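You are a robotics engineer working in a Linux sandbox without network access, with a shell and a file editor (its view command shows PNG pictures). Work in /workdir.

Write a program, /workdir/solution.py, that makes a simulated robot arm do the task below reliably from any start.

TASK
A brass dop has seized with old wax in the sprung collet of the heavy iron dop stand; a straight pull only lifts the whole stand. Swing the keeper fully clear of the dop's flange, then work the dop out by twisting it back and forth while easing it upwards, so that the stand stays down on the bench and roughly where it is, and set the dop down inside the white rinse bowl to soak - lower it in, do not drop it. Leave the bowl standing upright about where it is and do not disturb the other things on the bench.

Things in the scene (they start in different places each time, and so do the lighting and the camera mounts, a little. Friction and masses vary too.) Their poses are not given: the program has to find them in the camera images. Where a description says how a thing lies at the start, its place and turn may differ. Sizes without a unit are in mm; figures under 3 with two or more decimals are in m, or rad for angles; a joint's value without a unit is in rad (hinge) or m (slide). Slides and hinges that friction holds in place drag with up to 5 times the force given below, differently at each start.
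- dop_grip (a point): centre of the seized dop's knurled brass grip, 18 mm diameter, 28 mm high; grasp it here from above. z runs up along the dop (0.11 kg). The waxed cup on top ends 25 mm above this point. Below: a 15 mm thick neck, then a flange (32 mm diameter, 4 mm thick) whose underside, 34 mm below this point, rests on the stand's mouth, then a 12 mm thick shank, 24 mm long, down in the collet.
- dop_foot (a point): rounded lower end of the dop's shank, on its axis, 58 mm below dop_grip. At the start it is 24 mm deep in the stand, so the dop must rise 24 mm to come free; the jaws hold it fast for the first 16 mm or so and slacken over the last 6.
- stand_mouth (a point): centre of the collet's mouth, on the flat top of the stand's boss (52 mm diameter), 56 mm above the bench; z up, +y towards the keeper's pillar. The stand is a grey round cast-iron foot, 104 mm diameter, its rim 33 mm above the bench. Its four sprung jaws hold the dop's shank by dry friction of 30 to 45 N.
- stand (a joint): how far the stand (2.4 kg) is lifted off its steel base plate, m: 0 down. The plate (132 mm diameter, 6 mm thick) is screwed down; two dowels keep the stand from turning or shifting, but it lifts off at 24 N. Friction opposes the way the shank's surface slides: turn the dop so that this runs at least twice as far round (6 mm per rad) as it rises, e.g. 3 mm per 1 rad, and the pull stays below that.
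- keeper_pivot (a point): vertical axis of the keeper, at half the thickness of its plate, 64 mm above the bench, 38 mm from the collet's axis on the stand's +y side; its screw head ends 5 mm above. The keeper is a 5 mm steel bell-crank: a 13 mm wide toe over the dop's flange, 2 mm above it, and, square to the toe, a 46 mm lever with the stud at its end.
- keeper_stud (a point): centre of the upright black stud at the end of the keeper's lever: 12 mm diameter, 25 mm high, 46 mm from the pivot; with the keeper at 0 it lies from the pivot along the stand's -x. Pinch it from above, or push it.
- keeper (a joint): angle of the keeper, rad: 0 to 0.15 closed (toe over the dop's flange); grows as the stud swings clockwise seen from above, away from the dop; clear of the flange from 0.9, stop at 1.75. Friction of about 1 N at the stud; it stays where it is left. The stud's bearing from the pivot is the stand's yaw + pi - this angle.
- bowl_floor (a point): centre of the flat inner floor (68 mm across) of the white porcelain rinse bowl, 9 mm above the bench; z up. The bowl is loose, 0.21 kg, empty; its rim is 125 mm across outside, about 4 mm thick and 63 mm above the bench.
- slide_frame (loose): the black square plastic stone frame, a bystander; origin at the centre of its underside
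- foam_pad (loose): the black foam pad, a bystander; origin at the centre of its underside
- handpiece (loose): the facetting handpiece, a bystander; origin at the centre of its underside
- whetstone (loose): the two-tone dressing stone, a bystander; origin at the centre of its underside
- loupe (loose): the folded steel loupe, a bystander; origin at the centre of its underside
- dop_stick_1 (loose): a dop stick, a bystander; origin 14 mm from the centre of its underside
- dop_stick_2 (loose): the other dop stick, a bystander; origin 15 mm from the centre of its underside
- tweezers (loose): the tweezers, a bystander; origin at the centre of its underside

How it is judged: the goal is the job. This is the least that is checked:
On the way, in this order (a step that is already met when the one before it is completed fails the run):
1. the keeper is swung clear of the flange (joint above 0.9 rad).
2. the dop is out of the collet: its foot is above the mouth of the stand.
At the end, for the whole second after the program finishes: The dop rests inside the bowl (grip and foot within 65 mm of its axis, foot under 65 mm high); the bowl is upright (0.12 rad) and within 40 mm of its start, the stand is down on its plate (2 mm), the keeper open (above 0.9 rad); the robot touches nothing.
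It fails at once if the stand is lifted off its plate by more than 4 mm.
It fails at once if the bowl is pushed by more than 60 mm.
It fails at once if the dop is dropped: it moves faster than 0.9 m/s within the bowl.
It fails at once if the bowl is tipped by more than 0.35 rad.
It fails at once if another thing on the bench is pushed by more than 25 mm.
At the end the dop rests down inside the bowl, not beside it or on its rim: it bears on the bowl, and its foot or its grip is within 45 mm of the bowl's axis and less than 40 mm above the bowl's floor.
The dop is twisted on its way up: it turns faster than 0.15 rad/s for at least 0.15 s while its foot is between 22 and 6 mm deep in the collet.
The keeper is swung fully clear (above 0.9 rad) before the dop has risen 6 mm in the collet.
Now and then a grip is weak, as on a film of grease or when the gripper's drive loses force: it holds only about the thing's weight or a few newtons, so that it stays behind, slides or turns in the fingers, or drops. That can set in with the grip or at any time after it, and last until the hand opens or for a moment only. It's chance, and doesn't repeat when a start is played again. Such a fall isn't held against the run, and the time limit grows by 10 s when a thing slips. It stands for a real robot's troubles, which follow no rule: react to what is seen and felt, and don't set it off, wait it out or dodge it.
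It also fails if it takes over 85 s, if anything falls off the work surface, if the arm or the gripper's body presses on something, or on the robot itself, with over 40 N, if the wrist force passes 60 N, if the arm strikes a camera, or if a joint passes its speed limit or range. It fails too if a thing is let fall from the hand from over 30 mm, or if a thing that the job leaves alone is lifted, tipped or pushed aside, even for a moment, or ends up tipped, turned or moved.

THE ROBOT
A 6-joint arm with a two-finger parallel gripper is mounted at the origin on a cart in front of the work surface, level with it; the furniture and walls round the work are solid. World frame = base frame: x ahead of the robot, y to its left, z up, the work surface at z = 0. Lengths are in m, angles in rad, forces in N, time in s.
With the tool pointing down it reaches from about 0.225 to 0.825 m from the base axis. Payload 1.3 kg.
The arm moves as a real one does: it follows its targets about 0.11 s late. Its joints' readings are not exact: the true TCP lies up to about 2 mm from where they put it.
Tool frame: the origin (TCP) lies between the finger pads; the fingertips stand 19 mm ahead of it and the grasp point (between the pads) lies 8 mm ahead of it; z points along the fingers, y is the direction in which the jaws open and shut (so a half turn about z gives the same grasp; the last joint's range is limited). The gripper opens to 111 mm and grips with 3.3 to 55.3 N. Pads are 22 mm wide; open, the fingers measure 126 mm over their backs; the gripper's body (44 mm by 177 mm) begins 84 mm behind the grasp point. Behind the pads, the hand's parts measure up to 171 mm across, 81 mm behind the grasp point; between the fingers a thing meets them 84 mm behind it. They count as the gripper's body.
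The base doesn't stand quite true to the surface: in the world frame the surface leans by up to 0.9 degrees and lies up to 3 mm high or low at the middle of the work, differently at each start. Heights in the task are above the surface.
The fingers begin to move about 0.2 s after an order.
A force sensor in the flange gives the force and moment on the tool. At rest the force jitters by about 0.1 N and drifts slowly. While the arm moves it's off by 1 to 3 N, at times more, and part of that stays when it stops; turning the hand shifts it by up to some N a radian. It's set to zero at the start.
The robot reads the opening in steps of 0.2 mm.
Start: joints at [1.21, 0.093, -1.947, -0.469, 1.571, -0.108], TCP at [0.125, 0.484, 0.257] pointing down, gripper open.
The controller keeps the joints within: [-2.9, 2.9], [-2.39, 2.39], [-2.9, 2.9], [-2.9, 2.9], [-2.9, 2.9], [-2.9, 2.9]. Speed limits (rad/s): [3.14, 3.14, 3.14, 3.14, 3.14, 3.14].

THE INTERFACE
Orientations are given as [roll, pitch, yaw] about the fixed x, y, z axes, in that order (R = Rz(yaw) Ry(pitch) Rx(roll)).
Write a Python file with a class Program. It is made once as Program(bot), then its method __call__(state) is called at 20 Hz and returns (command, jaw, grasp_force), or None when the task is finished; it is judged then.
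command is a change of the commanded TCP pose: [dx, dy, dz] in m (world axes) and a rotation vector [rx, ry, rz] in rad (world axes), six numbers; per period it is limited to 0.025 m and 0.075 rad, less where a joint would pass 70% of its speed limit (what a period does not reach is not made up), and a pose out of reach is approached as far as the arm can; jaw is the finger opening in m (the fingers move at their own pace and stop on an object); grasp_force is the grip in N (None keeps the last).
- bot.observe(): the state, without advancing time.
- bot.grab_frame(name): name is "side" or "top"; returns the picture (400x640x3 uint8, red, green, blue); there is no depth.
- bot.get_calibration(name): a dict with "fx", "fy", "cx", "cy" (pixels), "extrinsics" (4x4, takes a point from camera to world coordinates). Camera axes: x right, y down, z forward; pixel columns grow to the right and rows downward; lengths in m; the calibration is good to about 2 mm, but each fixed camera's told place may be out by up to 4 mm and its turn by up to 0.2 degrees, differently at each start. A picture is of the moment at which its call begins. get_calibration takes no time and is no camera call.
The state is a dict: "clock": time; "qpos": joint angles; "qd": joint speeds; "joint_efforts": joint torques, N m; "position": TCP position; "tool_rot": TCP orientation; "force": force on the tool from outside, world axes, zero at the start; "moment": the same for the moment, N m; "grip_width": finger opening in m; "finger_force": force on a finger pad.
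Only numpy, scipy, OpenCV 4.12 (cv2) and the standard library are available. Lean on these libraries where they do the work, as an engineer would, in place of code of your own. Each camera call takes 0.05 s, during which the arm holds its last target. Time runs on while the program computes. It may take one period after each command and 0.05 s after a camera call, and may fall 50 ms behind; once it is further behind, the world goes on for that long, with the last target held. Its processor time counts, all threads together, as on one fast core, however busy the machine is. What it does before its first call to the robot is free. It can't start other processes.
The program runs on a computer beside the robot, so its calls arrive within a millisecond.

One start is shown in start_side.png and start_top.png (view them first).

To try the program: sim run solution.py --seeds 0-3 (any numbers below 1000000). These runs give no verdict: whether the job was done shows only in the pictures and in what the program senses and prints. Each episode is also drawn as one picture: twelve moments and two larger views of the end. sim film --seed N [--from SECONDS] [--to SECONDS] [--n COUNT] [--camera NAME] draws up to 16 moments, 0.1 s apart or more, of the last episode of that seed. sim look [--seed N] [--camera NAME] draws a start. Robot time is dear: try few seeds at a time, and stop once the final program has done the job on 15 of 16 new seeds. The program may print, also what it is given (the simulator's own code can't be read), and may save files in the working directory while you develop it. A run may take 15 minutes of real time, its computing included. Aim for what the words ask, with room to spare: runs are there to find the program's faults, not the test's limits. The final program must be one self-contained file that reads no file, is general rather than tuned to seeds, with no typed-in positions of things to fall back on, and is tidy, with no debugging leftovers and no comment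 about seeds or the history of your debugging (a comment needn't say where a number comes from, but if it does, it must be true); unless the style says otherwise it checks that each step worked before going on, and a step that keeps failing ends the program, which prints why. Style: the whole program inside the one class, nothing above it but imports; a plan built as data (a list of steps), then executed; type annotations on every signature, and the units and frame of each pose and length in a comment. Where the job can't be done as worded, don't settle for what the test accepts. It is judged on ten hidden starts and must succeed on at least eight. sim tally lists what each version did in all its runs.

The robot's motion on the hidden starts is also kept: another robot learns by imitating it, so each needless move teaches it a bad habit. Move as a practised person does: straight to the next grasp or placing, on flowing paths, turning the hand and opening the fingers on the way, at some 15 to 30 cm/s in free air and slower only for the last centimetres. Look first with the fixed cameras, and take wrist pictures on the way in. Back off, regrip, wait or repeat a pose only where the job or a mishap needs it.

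View /workdir/start_side.png

View /workdir/start_top.png

```bash
cd /workdir; ls -la; sim --help; nproc; python3 -c "import cv2,scipy,numpy;print(cv2.__version__,scipy.__version__,numpy.__version__)"
```

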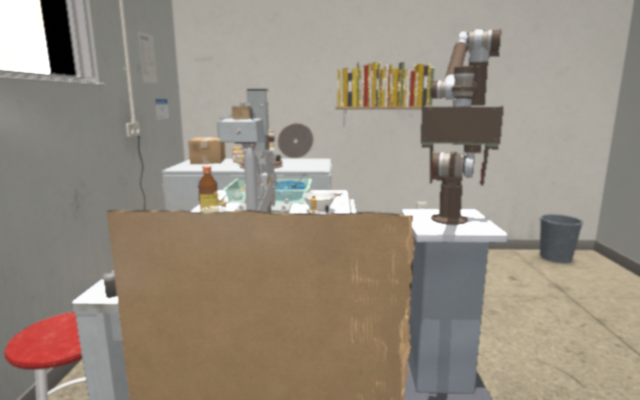

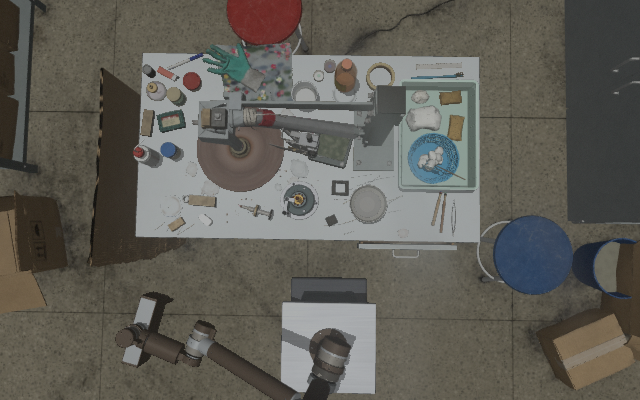

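```text
total 616
drwxr-xr-x  3 agent agent   4096 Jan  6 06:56 .
drwxr-xr-x 23 root  root    4096 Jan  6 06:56 ..
drwxr-xr-x  2 agent agent   4096 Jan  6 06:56 pics
-rw-r--r--  1 agent agent 235606 Jan  1  1970 start_side.png
-rw-r--r--  1 agent agent 378298 Jan  1  1970 start_top.png
usage: sim [-h] {run,look,film,tally} ...

positional arguments:
  {run,look,film,tally}

options:
  -h, --help            show this help message and exit
4
4.12.0 1.16.1 2.3.5
```

```bash
cd /workdir; for c in run look film tally; do sim $c --help; done; ls pics
cat > probe.py <<'E'
import numpy as np, cv2, pickle, time
class Program:
    def __init__(s,bot):
        s.bot=bot
        st=bot.observe(); print(st)
        d={}
        for n in ('side','top'):
            c=bot.get_calibration(n); print(n,c)
            d[n]=(c,[bot.grab_frame(n) for _ in range(3)])
        import glob
        pickle.dump(d,open('data/p%d.pkl'%(time.time()*1000),'wb'))
    def __call__(s,state):
        return None
E
mkdir -p data; sim run probe.py --seeds 0-3; ls data pics
```

```bash
cd /workdir; python3 -c "
import cv2
a=cv2.imread('start_top.png');b=cv2.imread('start_side.png')
cv2.imwrite('z.png',cv2.resize(a[150:250,240:400],None,fx=8,fy=8,interpolation=cv2.INTER_CUBIC))
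cv2.imwrite('z2.png',cv2.resize(b[140:240,220:380],None,fx=8,fy=8,interpolation=cv2.INTER_CUBIC))"
```

View /workdir/z.png

View /workdir/z2.png

```text
usage: sim run [-h] [--seeds SEEDS] [--film] program

positional arguments:
  program

options:
  -h, --help     show this help message and exit
  --seeds SEEDS
  --film
usage: sim look [-h] [--seed SEED] [--camera CAMERA]

options:
  -h, --help       show this help message and exit
  --seed SEED
  --camera CAMERA
usage: sim film [-h] [--seed SEED] [--from START] [--to STOP] [--n N]
                [--camera CAMERA]

options:
  -h, --help       show this help message and exit
  --seed SEED
  --from START
  --to STOP
  --n N
  --camera CAMERA
usage: sim tally [-h] [program]

positional arguments:
  program

options:
  -h, --help  show this help message and exit
seed 0: ran (1.6 s)
  peaks (forces smoothed over 0.04 s; joint_speed as a share of its limit): {'wrist_N': 0.57, 'joint_speed': 0.01}
  printed:
    {'clock': 0.0, 'qpos': array([ 1.21077941,  0.10440018, -1.94824222, -0.45894663,  1.57540344,
           -0.10764936]), 'qd': array([ 0.00241975, -0.01390874,  0.02555312, -0.03484164,  0.00257299,
           -0.00091957]), 'joint_efforts': array([-1.44097469e-02, -1.07943656e+01,  1.14411620e+01, -1.86220134e+00,
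           -1.42343690e-03,  3.05723272e-03]), 'position': array([0.12329897, 0.48266518, 0.24966874]), 'tool_rot': array([-3.13455148,  0.02227187,  1.31845443]), 'force': array([0., 0., 0.]), 'moment': array([-7.59758902e-05, -1.06900505e-03,  6.46652271e-04]), 'finger_force': 0.0, 'grip_width': 0.1111}
    side {'fx': 410.03872131674984, 'fy': 410.03872131674984, 'cx': 318.07736351155785, 'cy': 198.25874370980873, 'extrinsics': array([[-0.99901907,  0.00452348,  0.04405034,  0.40990164],
           [-0.04177294,  0.23382466, -0.971381  ,  1.4735344 ],
           [-0.01469408, -0.97226826, -0.23340634,  0.43665152],
           [ 0.        ,  0.        ,  0.        ,  1.        ]])}
    top {'fx': 488.4103210163915, 'fy': 488.4103210163915, 'cx': 322.4254089200682, 'cy': 200.57347756180914, 'extrinsics': array([[ 0.00410964, -0.99846492,  0.05523514,  0.40549053],
           [-0.99996759, -0.00372083,  0.00714016,  0.02707593],
           [-0.00692368, -0.05526269, -0.99844784,  1.67169318],
           [ 0.        ,  0.        ,  0.        ,  1.        ]])}
seed 1: ran (1.6 s)
  peaks (forces smoothed over 0.04 s; joint_speed as a share of its limit): {'wrist_N': 1.81, 'joint_speed': 0.02}
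  printed:
    {'clock': 0.0, 'qpos': array([ 1.21471261,  0.10403039, -1.95388209, -0.45955906,  1.57579658,
           -0.1075947 ]), 'qd': array([ 0.0037519 , -0.03853262,  0.05123232, -0.06485387,  0.00653283,
            0.00138387]), 'joint_efforts': array([-1.27849340e-01, -1.06429190e+01,  8.07950728e+00, -1.83793959e+00,
            1.23329791e-03,  7.10912113e-03]), 'position': array([0.12064387, 0.48134554, 0.24739931]), 'tool_rot': array([-3.13366138,  0.02686075,  1.32234493]), 'force': array([0., 0., 0.]), 'moment': array([0.01239038, 0.00825977, 0.00466883]), 'finger_force': 0.0, 'grip_width': 0.1111}
    side {'fx': 410.03872131674984, 'fy': 410.03872131674984, 'cx': 318.07736351155785, 'cy': 198.25874370980873, 'extrinsics': array([[-0.99959505, -0.0106744 ,  0.02637789,  0.43284131],
           [-0.02818581,  0.24400623, -0.96936398,  1.48269484],
           [ 0.00391101, -0.96971491, -0.24420829,  0.44412606],
           [ 0.        ,  0.        ,  0.        ,  1.        ]])}
    top {'fx': 488.4103210163915, 'fy': 488.4103210163915, 'cx': 322.4254089200682, 'cy': 200.57347756180914, 'extrinsics': array([[-0.01930952, -0.99955971,  0.02252856,  0.42800369],
           [-0.99979232,  0.01915735, -0.00695127,  0.03095593],
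           [ 0.00651662, -0.0226581 , -0.99972203,  1.66669521],
           [ 0.        ,  0.        ,  0.        ,  1.        ]])}
seed 2: ran (1.6 s)
  peaks (forces smoothed over 0.04 s; joint_speed as a share of its limit): {'wrist_N': 0.04, 'joint_speed': 0.0}
  printed:
    {'clock': 0.0, 'qpos': array([ 1.20930557,  0.09283782, -1.95406748, -0.45966423,  1.57360602,
           -0.10757274]), 'qd': array([-0.00130441, -0.00145357,  0.00150125,  0.00127177,  0.00106026,
           -0.00194761]), 'joint_efforts': array([ 1.34113483e-02, -1.66588450e+01,  7.94282564e+00, -1.58602009e+00,
           -6.03665203e-04, -5.50066452e-03]), 'position': array([0.12347385, 0.4800233 , 0.25284712]), 'tool_rot': array([-3.13703346,  0.01604801,  1.31689179]), 'force': array([0., 0., 0.]), 'moment': array([-0.00019021,  0.00180005,  0.00135741]), 'finger_force': 0.0, 'grip_width': 0.1111}
    side {'fx': 410.03872131674984, 'fy': 410.03872131674984, 'cx': 318.07736351155785, 'cy': 198.25874370980873, 'extrinsics': array([[-0.99888602,  0.01509902,  0.04470725,  0.43066642],
           [-0.03958869,  0.24744497, -0.96809283,  1.4713975 ],
           [-0.02567984, -0.96878429, -0.24657157,  0.45388564],
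           [ 0.        ,  0.        ,  0.        ,  1.        ]])}
    top {'fx': 488.4103210163915, 'fy': 488.4103210163915, 'cx': 322.4254089200682, 'cy': 200.57347756180914, 'extrinsics': array([[-0.02909397, -0.99802649,  0.05564771,  0.38735694],
           [-0.99947542,  0.02983831,  0.01259207,  0.0054067 ],
           [-0.01422765, -0.05525217, -0.99837106,  1.69171007],
           [ 0.        ,  0.        ,  0.        ,  1.        ]])}
seed 3: ran (1.6 s)
  peaks (forces smoothed over 0.04 s; joint_speed as a share of its limit): {'wrist_N': 0.56, 'joint_speed': 0.01}
  printed:
    {'clock': 0.0, 'qpos': array([ 1.20608207,  0.10439939, -1.94829245, -0.4589817 ,  1.56509424,
           -0.10759815]), 'qd': array([ 0.00146201, -0.01238223,  0.02906439, -0.0303722 ,  0.01860662,
           -0.00046658]), 'joint_efforts': array([ 1.49660747e-01, -1.08296679e+01,  1.14324696e+01, -1.84607919e+00,
            6.57658628e-03, -1.10186472e-03]), 'position': array([0.12753384, 0.48131713, 0.24965295]), 'tool_rot': array([3.13838469, 0.02339363, 1.31370803]), 'force': array([0., 0., 0.]), 'moment': array([-0.00975426,  0.00152778,  0.00743591]), 'finger_force': 0.0, 'grip_width': 0.1111}
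    side {'fx': 410.03872131674984, 'fy': 410.03872131674984, 'cx': 318.07736351155785, 'cy': 198.25874370980873, 'extrinsics': array([[-0.9981398 , -0.02599477,  0.05514714,  0.40294958],
           [-0.05983687,  0.24436439, -0.96783552,  1.47080965],
           [ 0.01168267, -0.96933499, -0.24546527,  0.43861588],
           [ 0.        ,  0.        ,  0.        ,  1.        ]])}
    top {'fx': 488.4103210163915, 'fy': 488.4103210163915, 'cx': 322.4254089200682, 'cy': 200.57347756180914, 'extrinsics': array([[-0.01251761, -0.99833453,  0.05631584,  0.3821953 ],
           [-0.99989324,  0.01292198,  0.00682197,  0.01518527],
           [-0.00753832, -0.05622444, -0.9983897 ,  1.68427312],
           [ 0.        ,  0.        ,  0.        ,  1.        ]])}
4 run
data:
p1799218674670.pkl
p1799218676122.pkl
p1799218676910.pkl
p1799218677289.pkl

pics:
```

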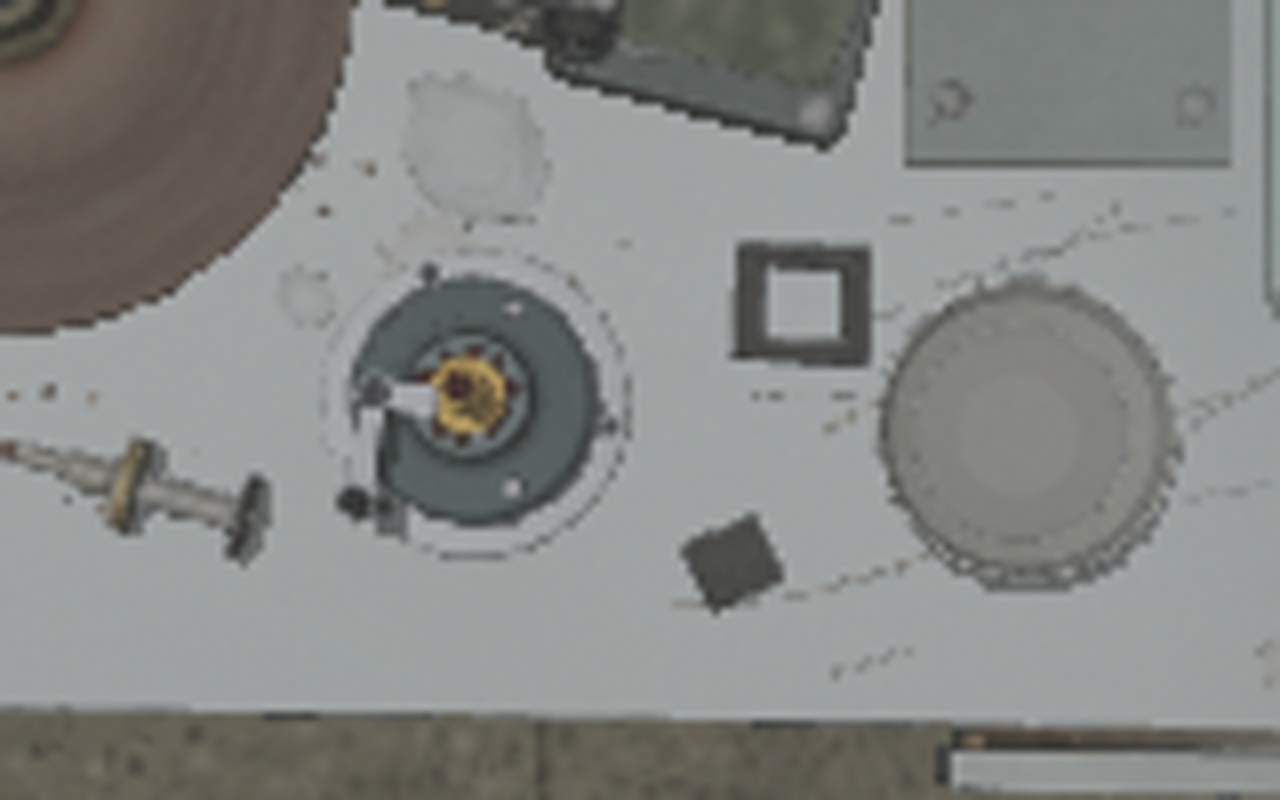

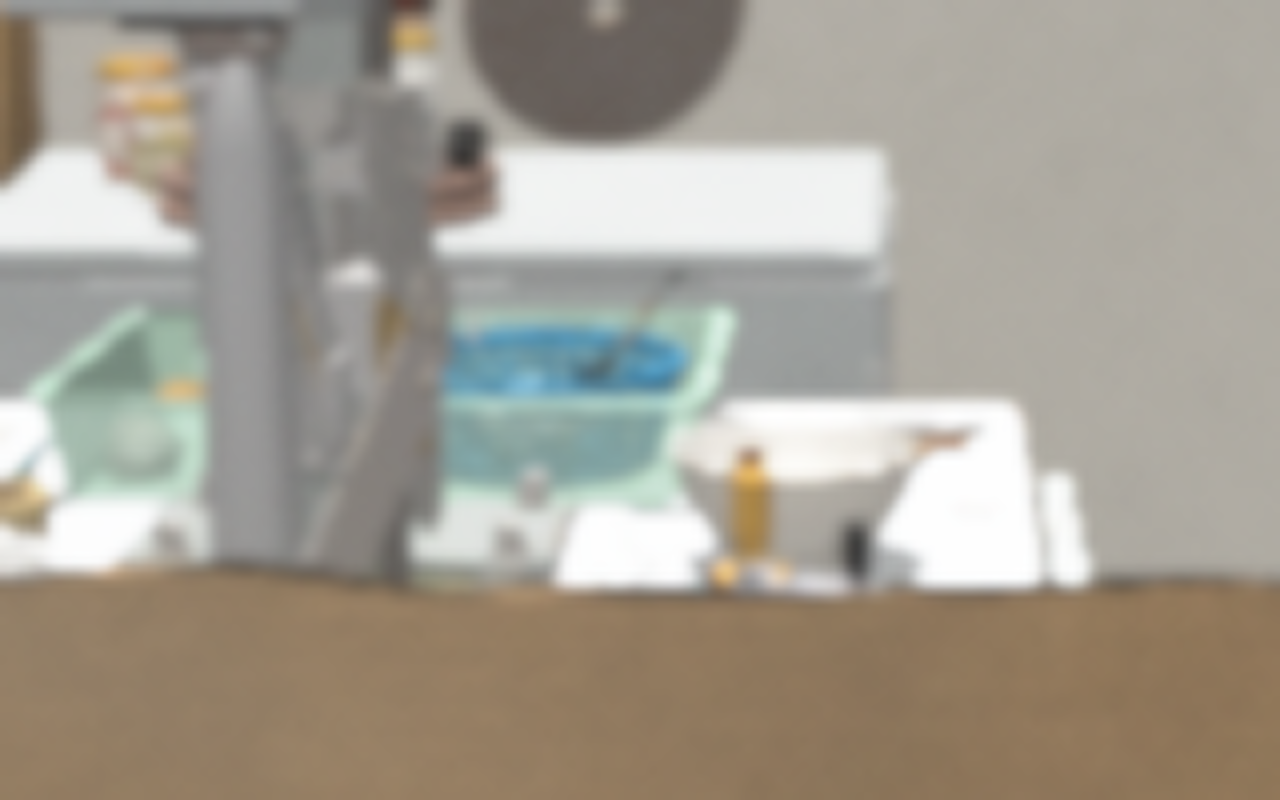

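```bash
cd /workdir; ls data/run; sim run probe.py --seeds 4-15 | grep -c ran; cat > mont.py <<'E'
import pickle,glob,cv2,numpy as np
fs=sorted(glob.glob('data/p*.pkl'))
T=[];S=[]
for f in fs:
    d=pickle.load(open(f,'rb'))
    T.append(cv2.resize(d['top'][1][0][130:270,220:440,::-1],None,fx=2.2,fy=2.2,interpolation=cv2.INTER_CUBIC))
    S.append(cv2.resize(d['side'][1][0][160:240,250:380,::-1],None,fx=3.5,fy=3.5,interpolation=cv2.INTER_CUBIC))
    a=np.array(d['top'][1],float); print(a.std(0).mean())
g=lambda L:np.vstack([np.hstack(L[i:i+4]) for i in range(0,16,4)])
cv2.imwrite('z.png',g(T));cv2.imwrite('z2.png',g(S))
E
python3 mont.py; ls pics; sim look --seed 0 --camera foo
```

View /workdir/z.png

View /workdir/z2.png

```text
12
0.6251218338576376
0.6334625809710301
0.6668102395584725
0.6467019223974109
0.6711589028885467
0.7180815376882095
0.68630020576303
0.7076192951373085
0.6453638013300413
0.6079374415020076
0.6607338519102718
0.6428436735274572
0.671662501915493
0.6480591854240643
0.6244091027242782
0.6471114787625026
ls: cannot access 'data/run': No such file or directory
refused: cameras: side, top
```

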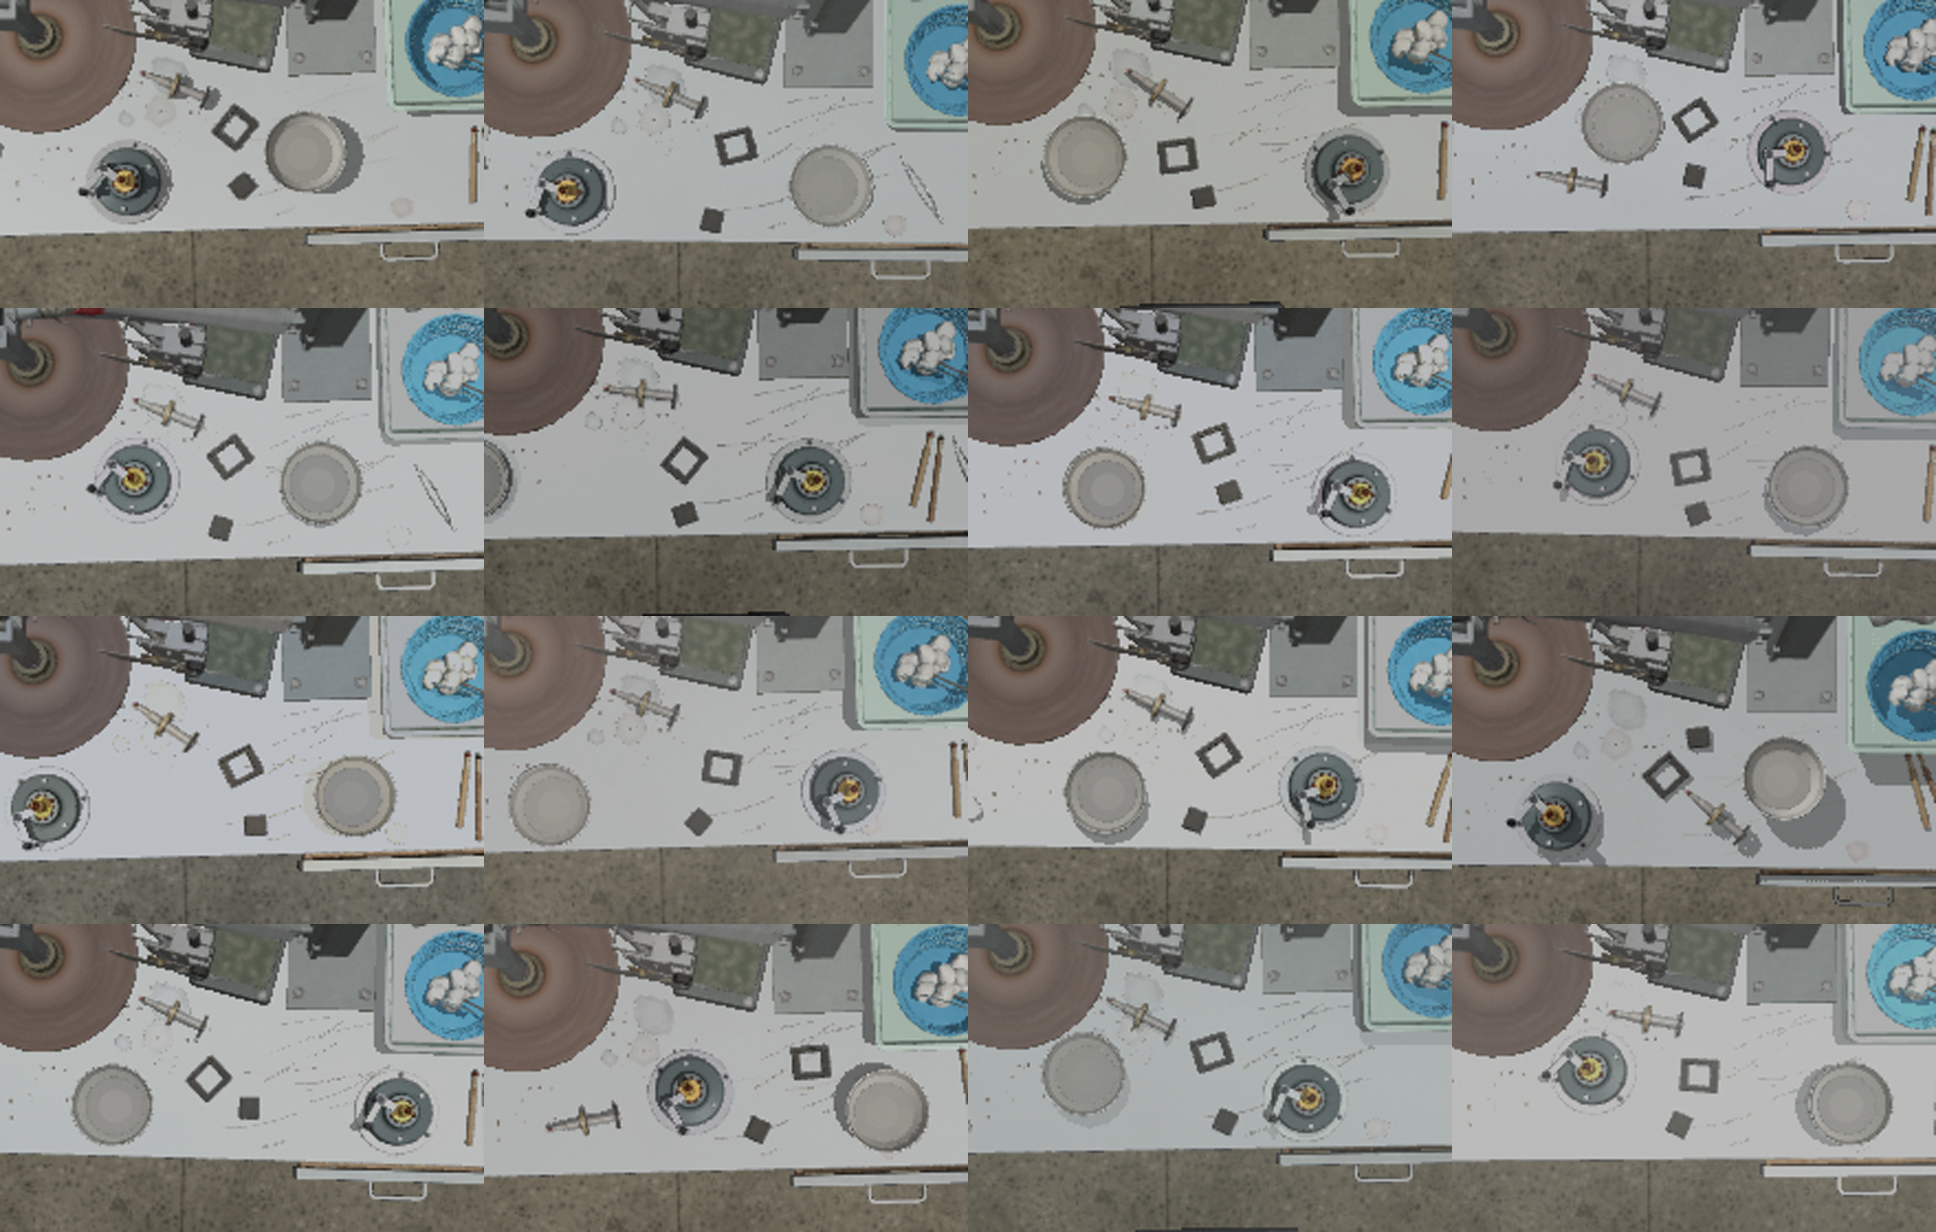

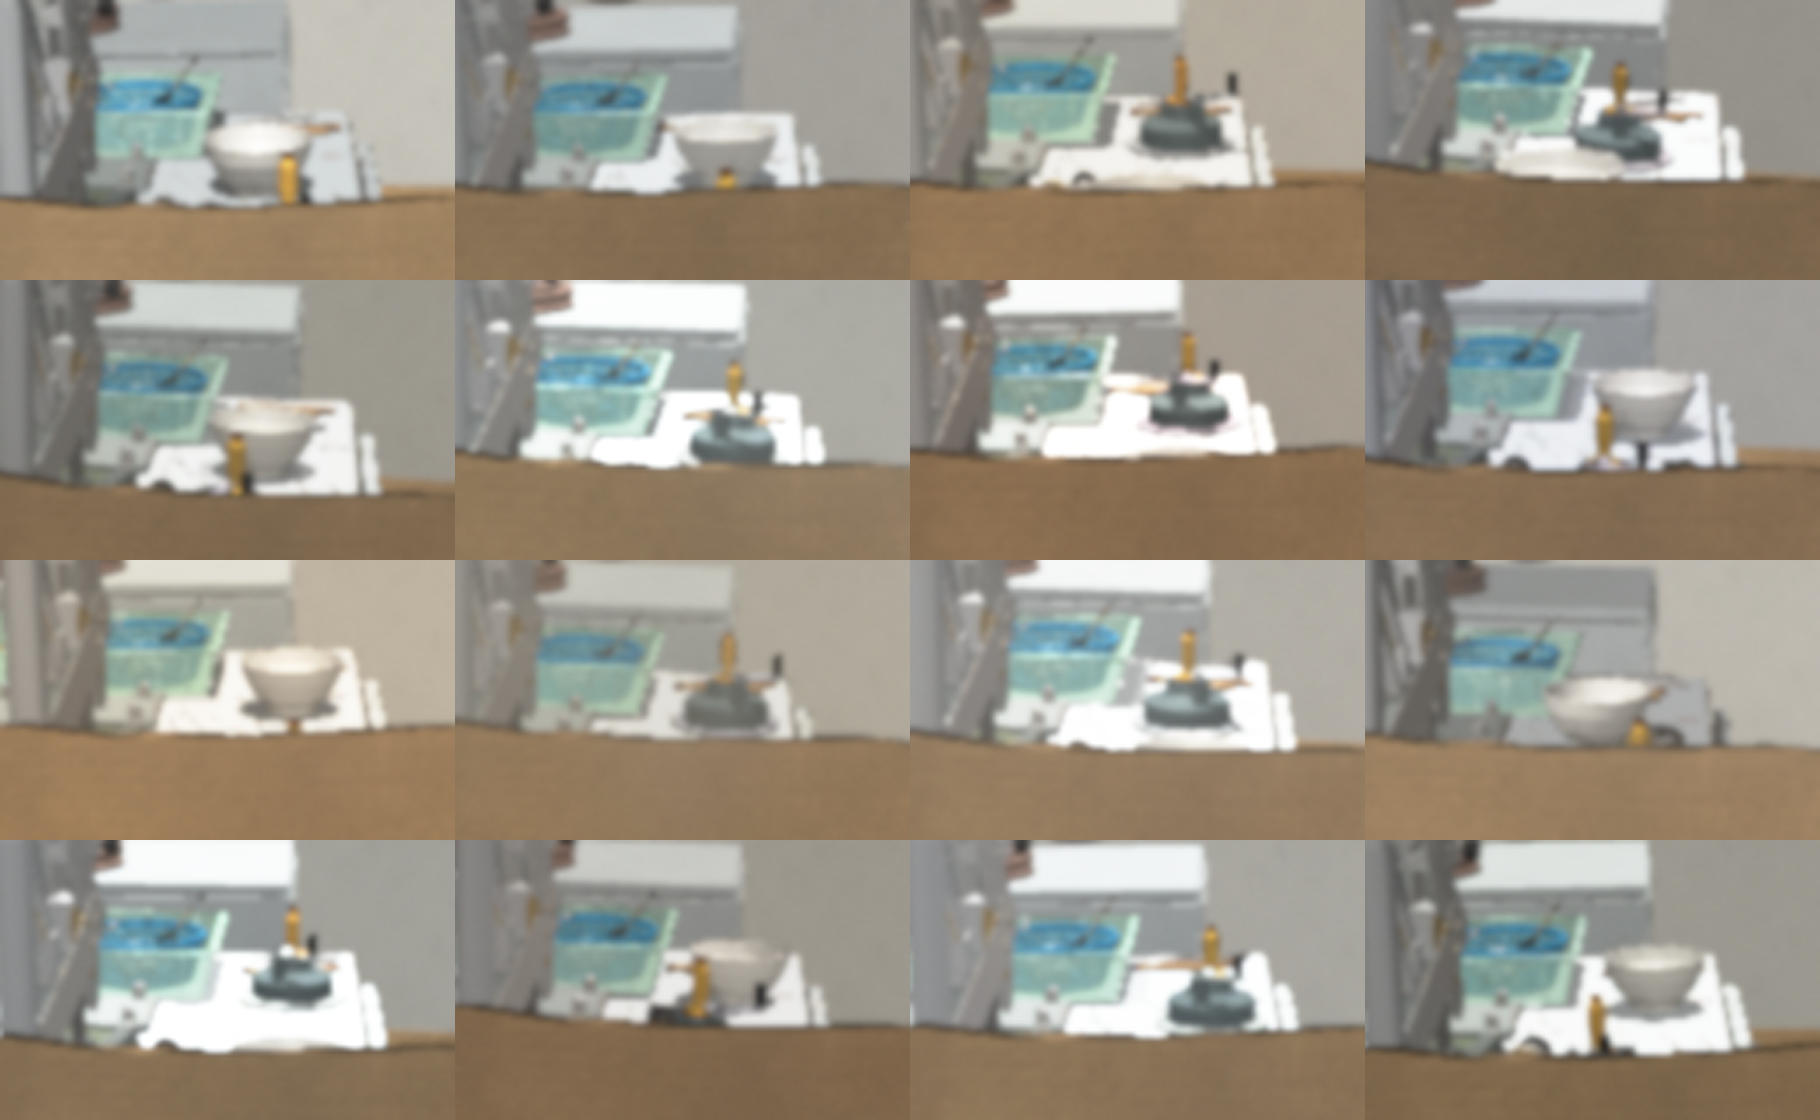

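```bash
cd /workdir; cat > mont2.py <<'E'
import pickle,glob,cv2,numpy as np
fs=sorted(glob.glob('data/p*.pkl'))
def rect(img,c,z,x0,x1,y0,y1,res):
    xs=np.arange(x1,x0,-res);ys=np.arange(y1,y0,-res)
    X,Y=np.meshgrid(xs,ys,indexing='ij')
    P=np.stack([X,Y,np.full_like(X,z)],-1);E=c['extrinsics']
    q=(P-E[:3,3])@E[:3,:3]
    return cv2.remap(img,(c['fx']*q[...,0]/q[...,2]+c['cx']).astype('f4'),(c['fy']*q[...,1]/q[...,2]+c['cy']).astype('f4'),cv2.INTER_CUBIC),xs,ys
T=[];S=[]
for f in fs:
    c,im=pickle.load(open(f,'rb'))['top']; im=np.mean(im,0).astype('u1')
    r,xs,ys=rect(im,c,.06,.28,.64,-.5,.6,.002)
    rf=r.astype('f4');y=cv2.GaussianBlur((rf[...,0]+rf[...,1])/2-rf[...,2],(0,0),4)
    y[xs>.58]=0; y[:,abs(ys-.05)>.33]=0
    i,j=np.unravel_index(y.argmax(),y.shape);print(xs[i].round(3),ys[j].round(3),y.max())
    T.append(r[...,::-1])
    S.append(rect(im,c,.06,xs[i]-.09,xs[i]+.0899,ys[j]-.09,ys[j]+.0899,.0004)[0][...,::-1])
g=lambda L,n=4:np.vstack([np.hstack(L[i:i+n]) for i in range(0,16,n)])
cv2.imwrite('z.png',g(T,2));cv2.imwrite('z2.png',g(S))
E
python3 mont2.py
```

View /workdir/z.png

View /workdir/z2.png

```text
0.442 0.182 49.510403
0.438 0.254 45.88311
0.444 -0.216 42.22488
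0.478 -0.148 44.903885
0.484 0.152 49.852554
0.44 -0.15 42.29632
0.43 -0.228 46.0142
0.476 0.14 35.36339
0.44 0.294 47.509747
0.44 -0.206 39.913734
0.47 -0.156 46.729946
0.432 0.212 42.578434
0.44 -0.25 43.43358
0.48 0.058 53.26077
0.434 -0.138 38.773
0.496 0.16 42.588303
```

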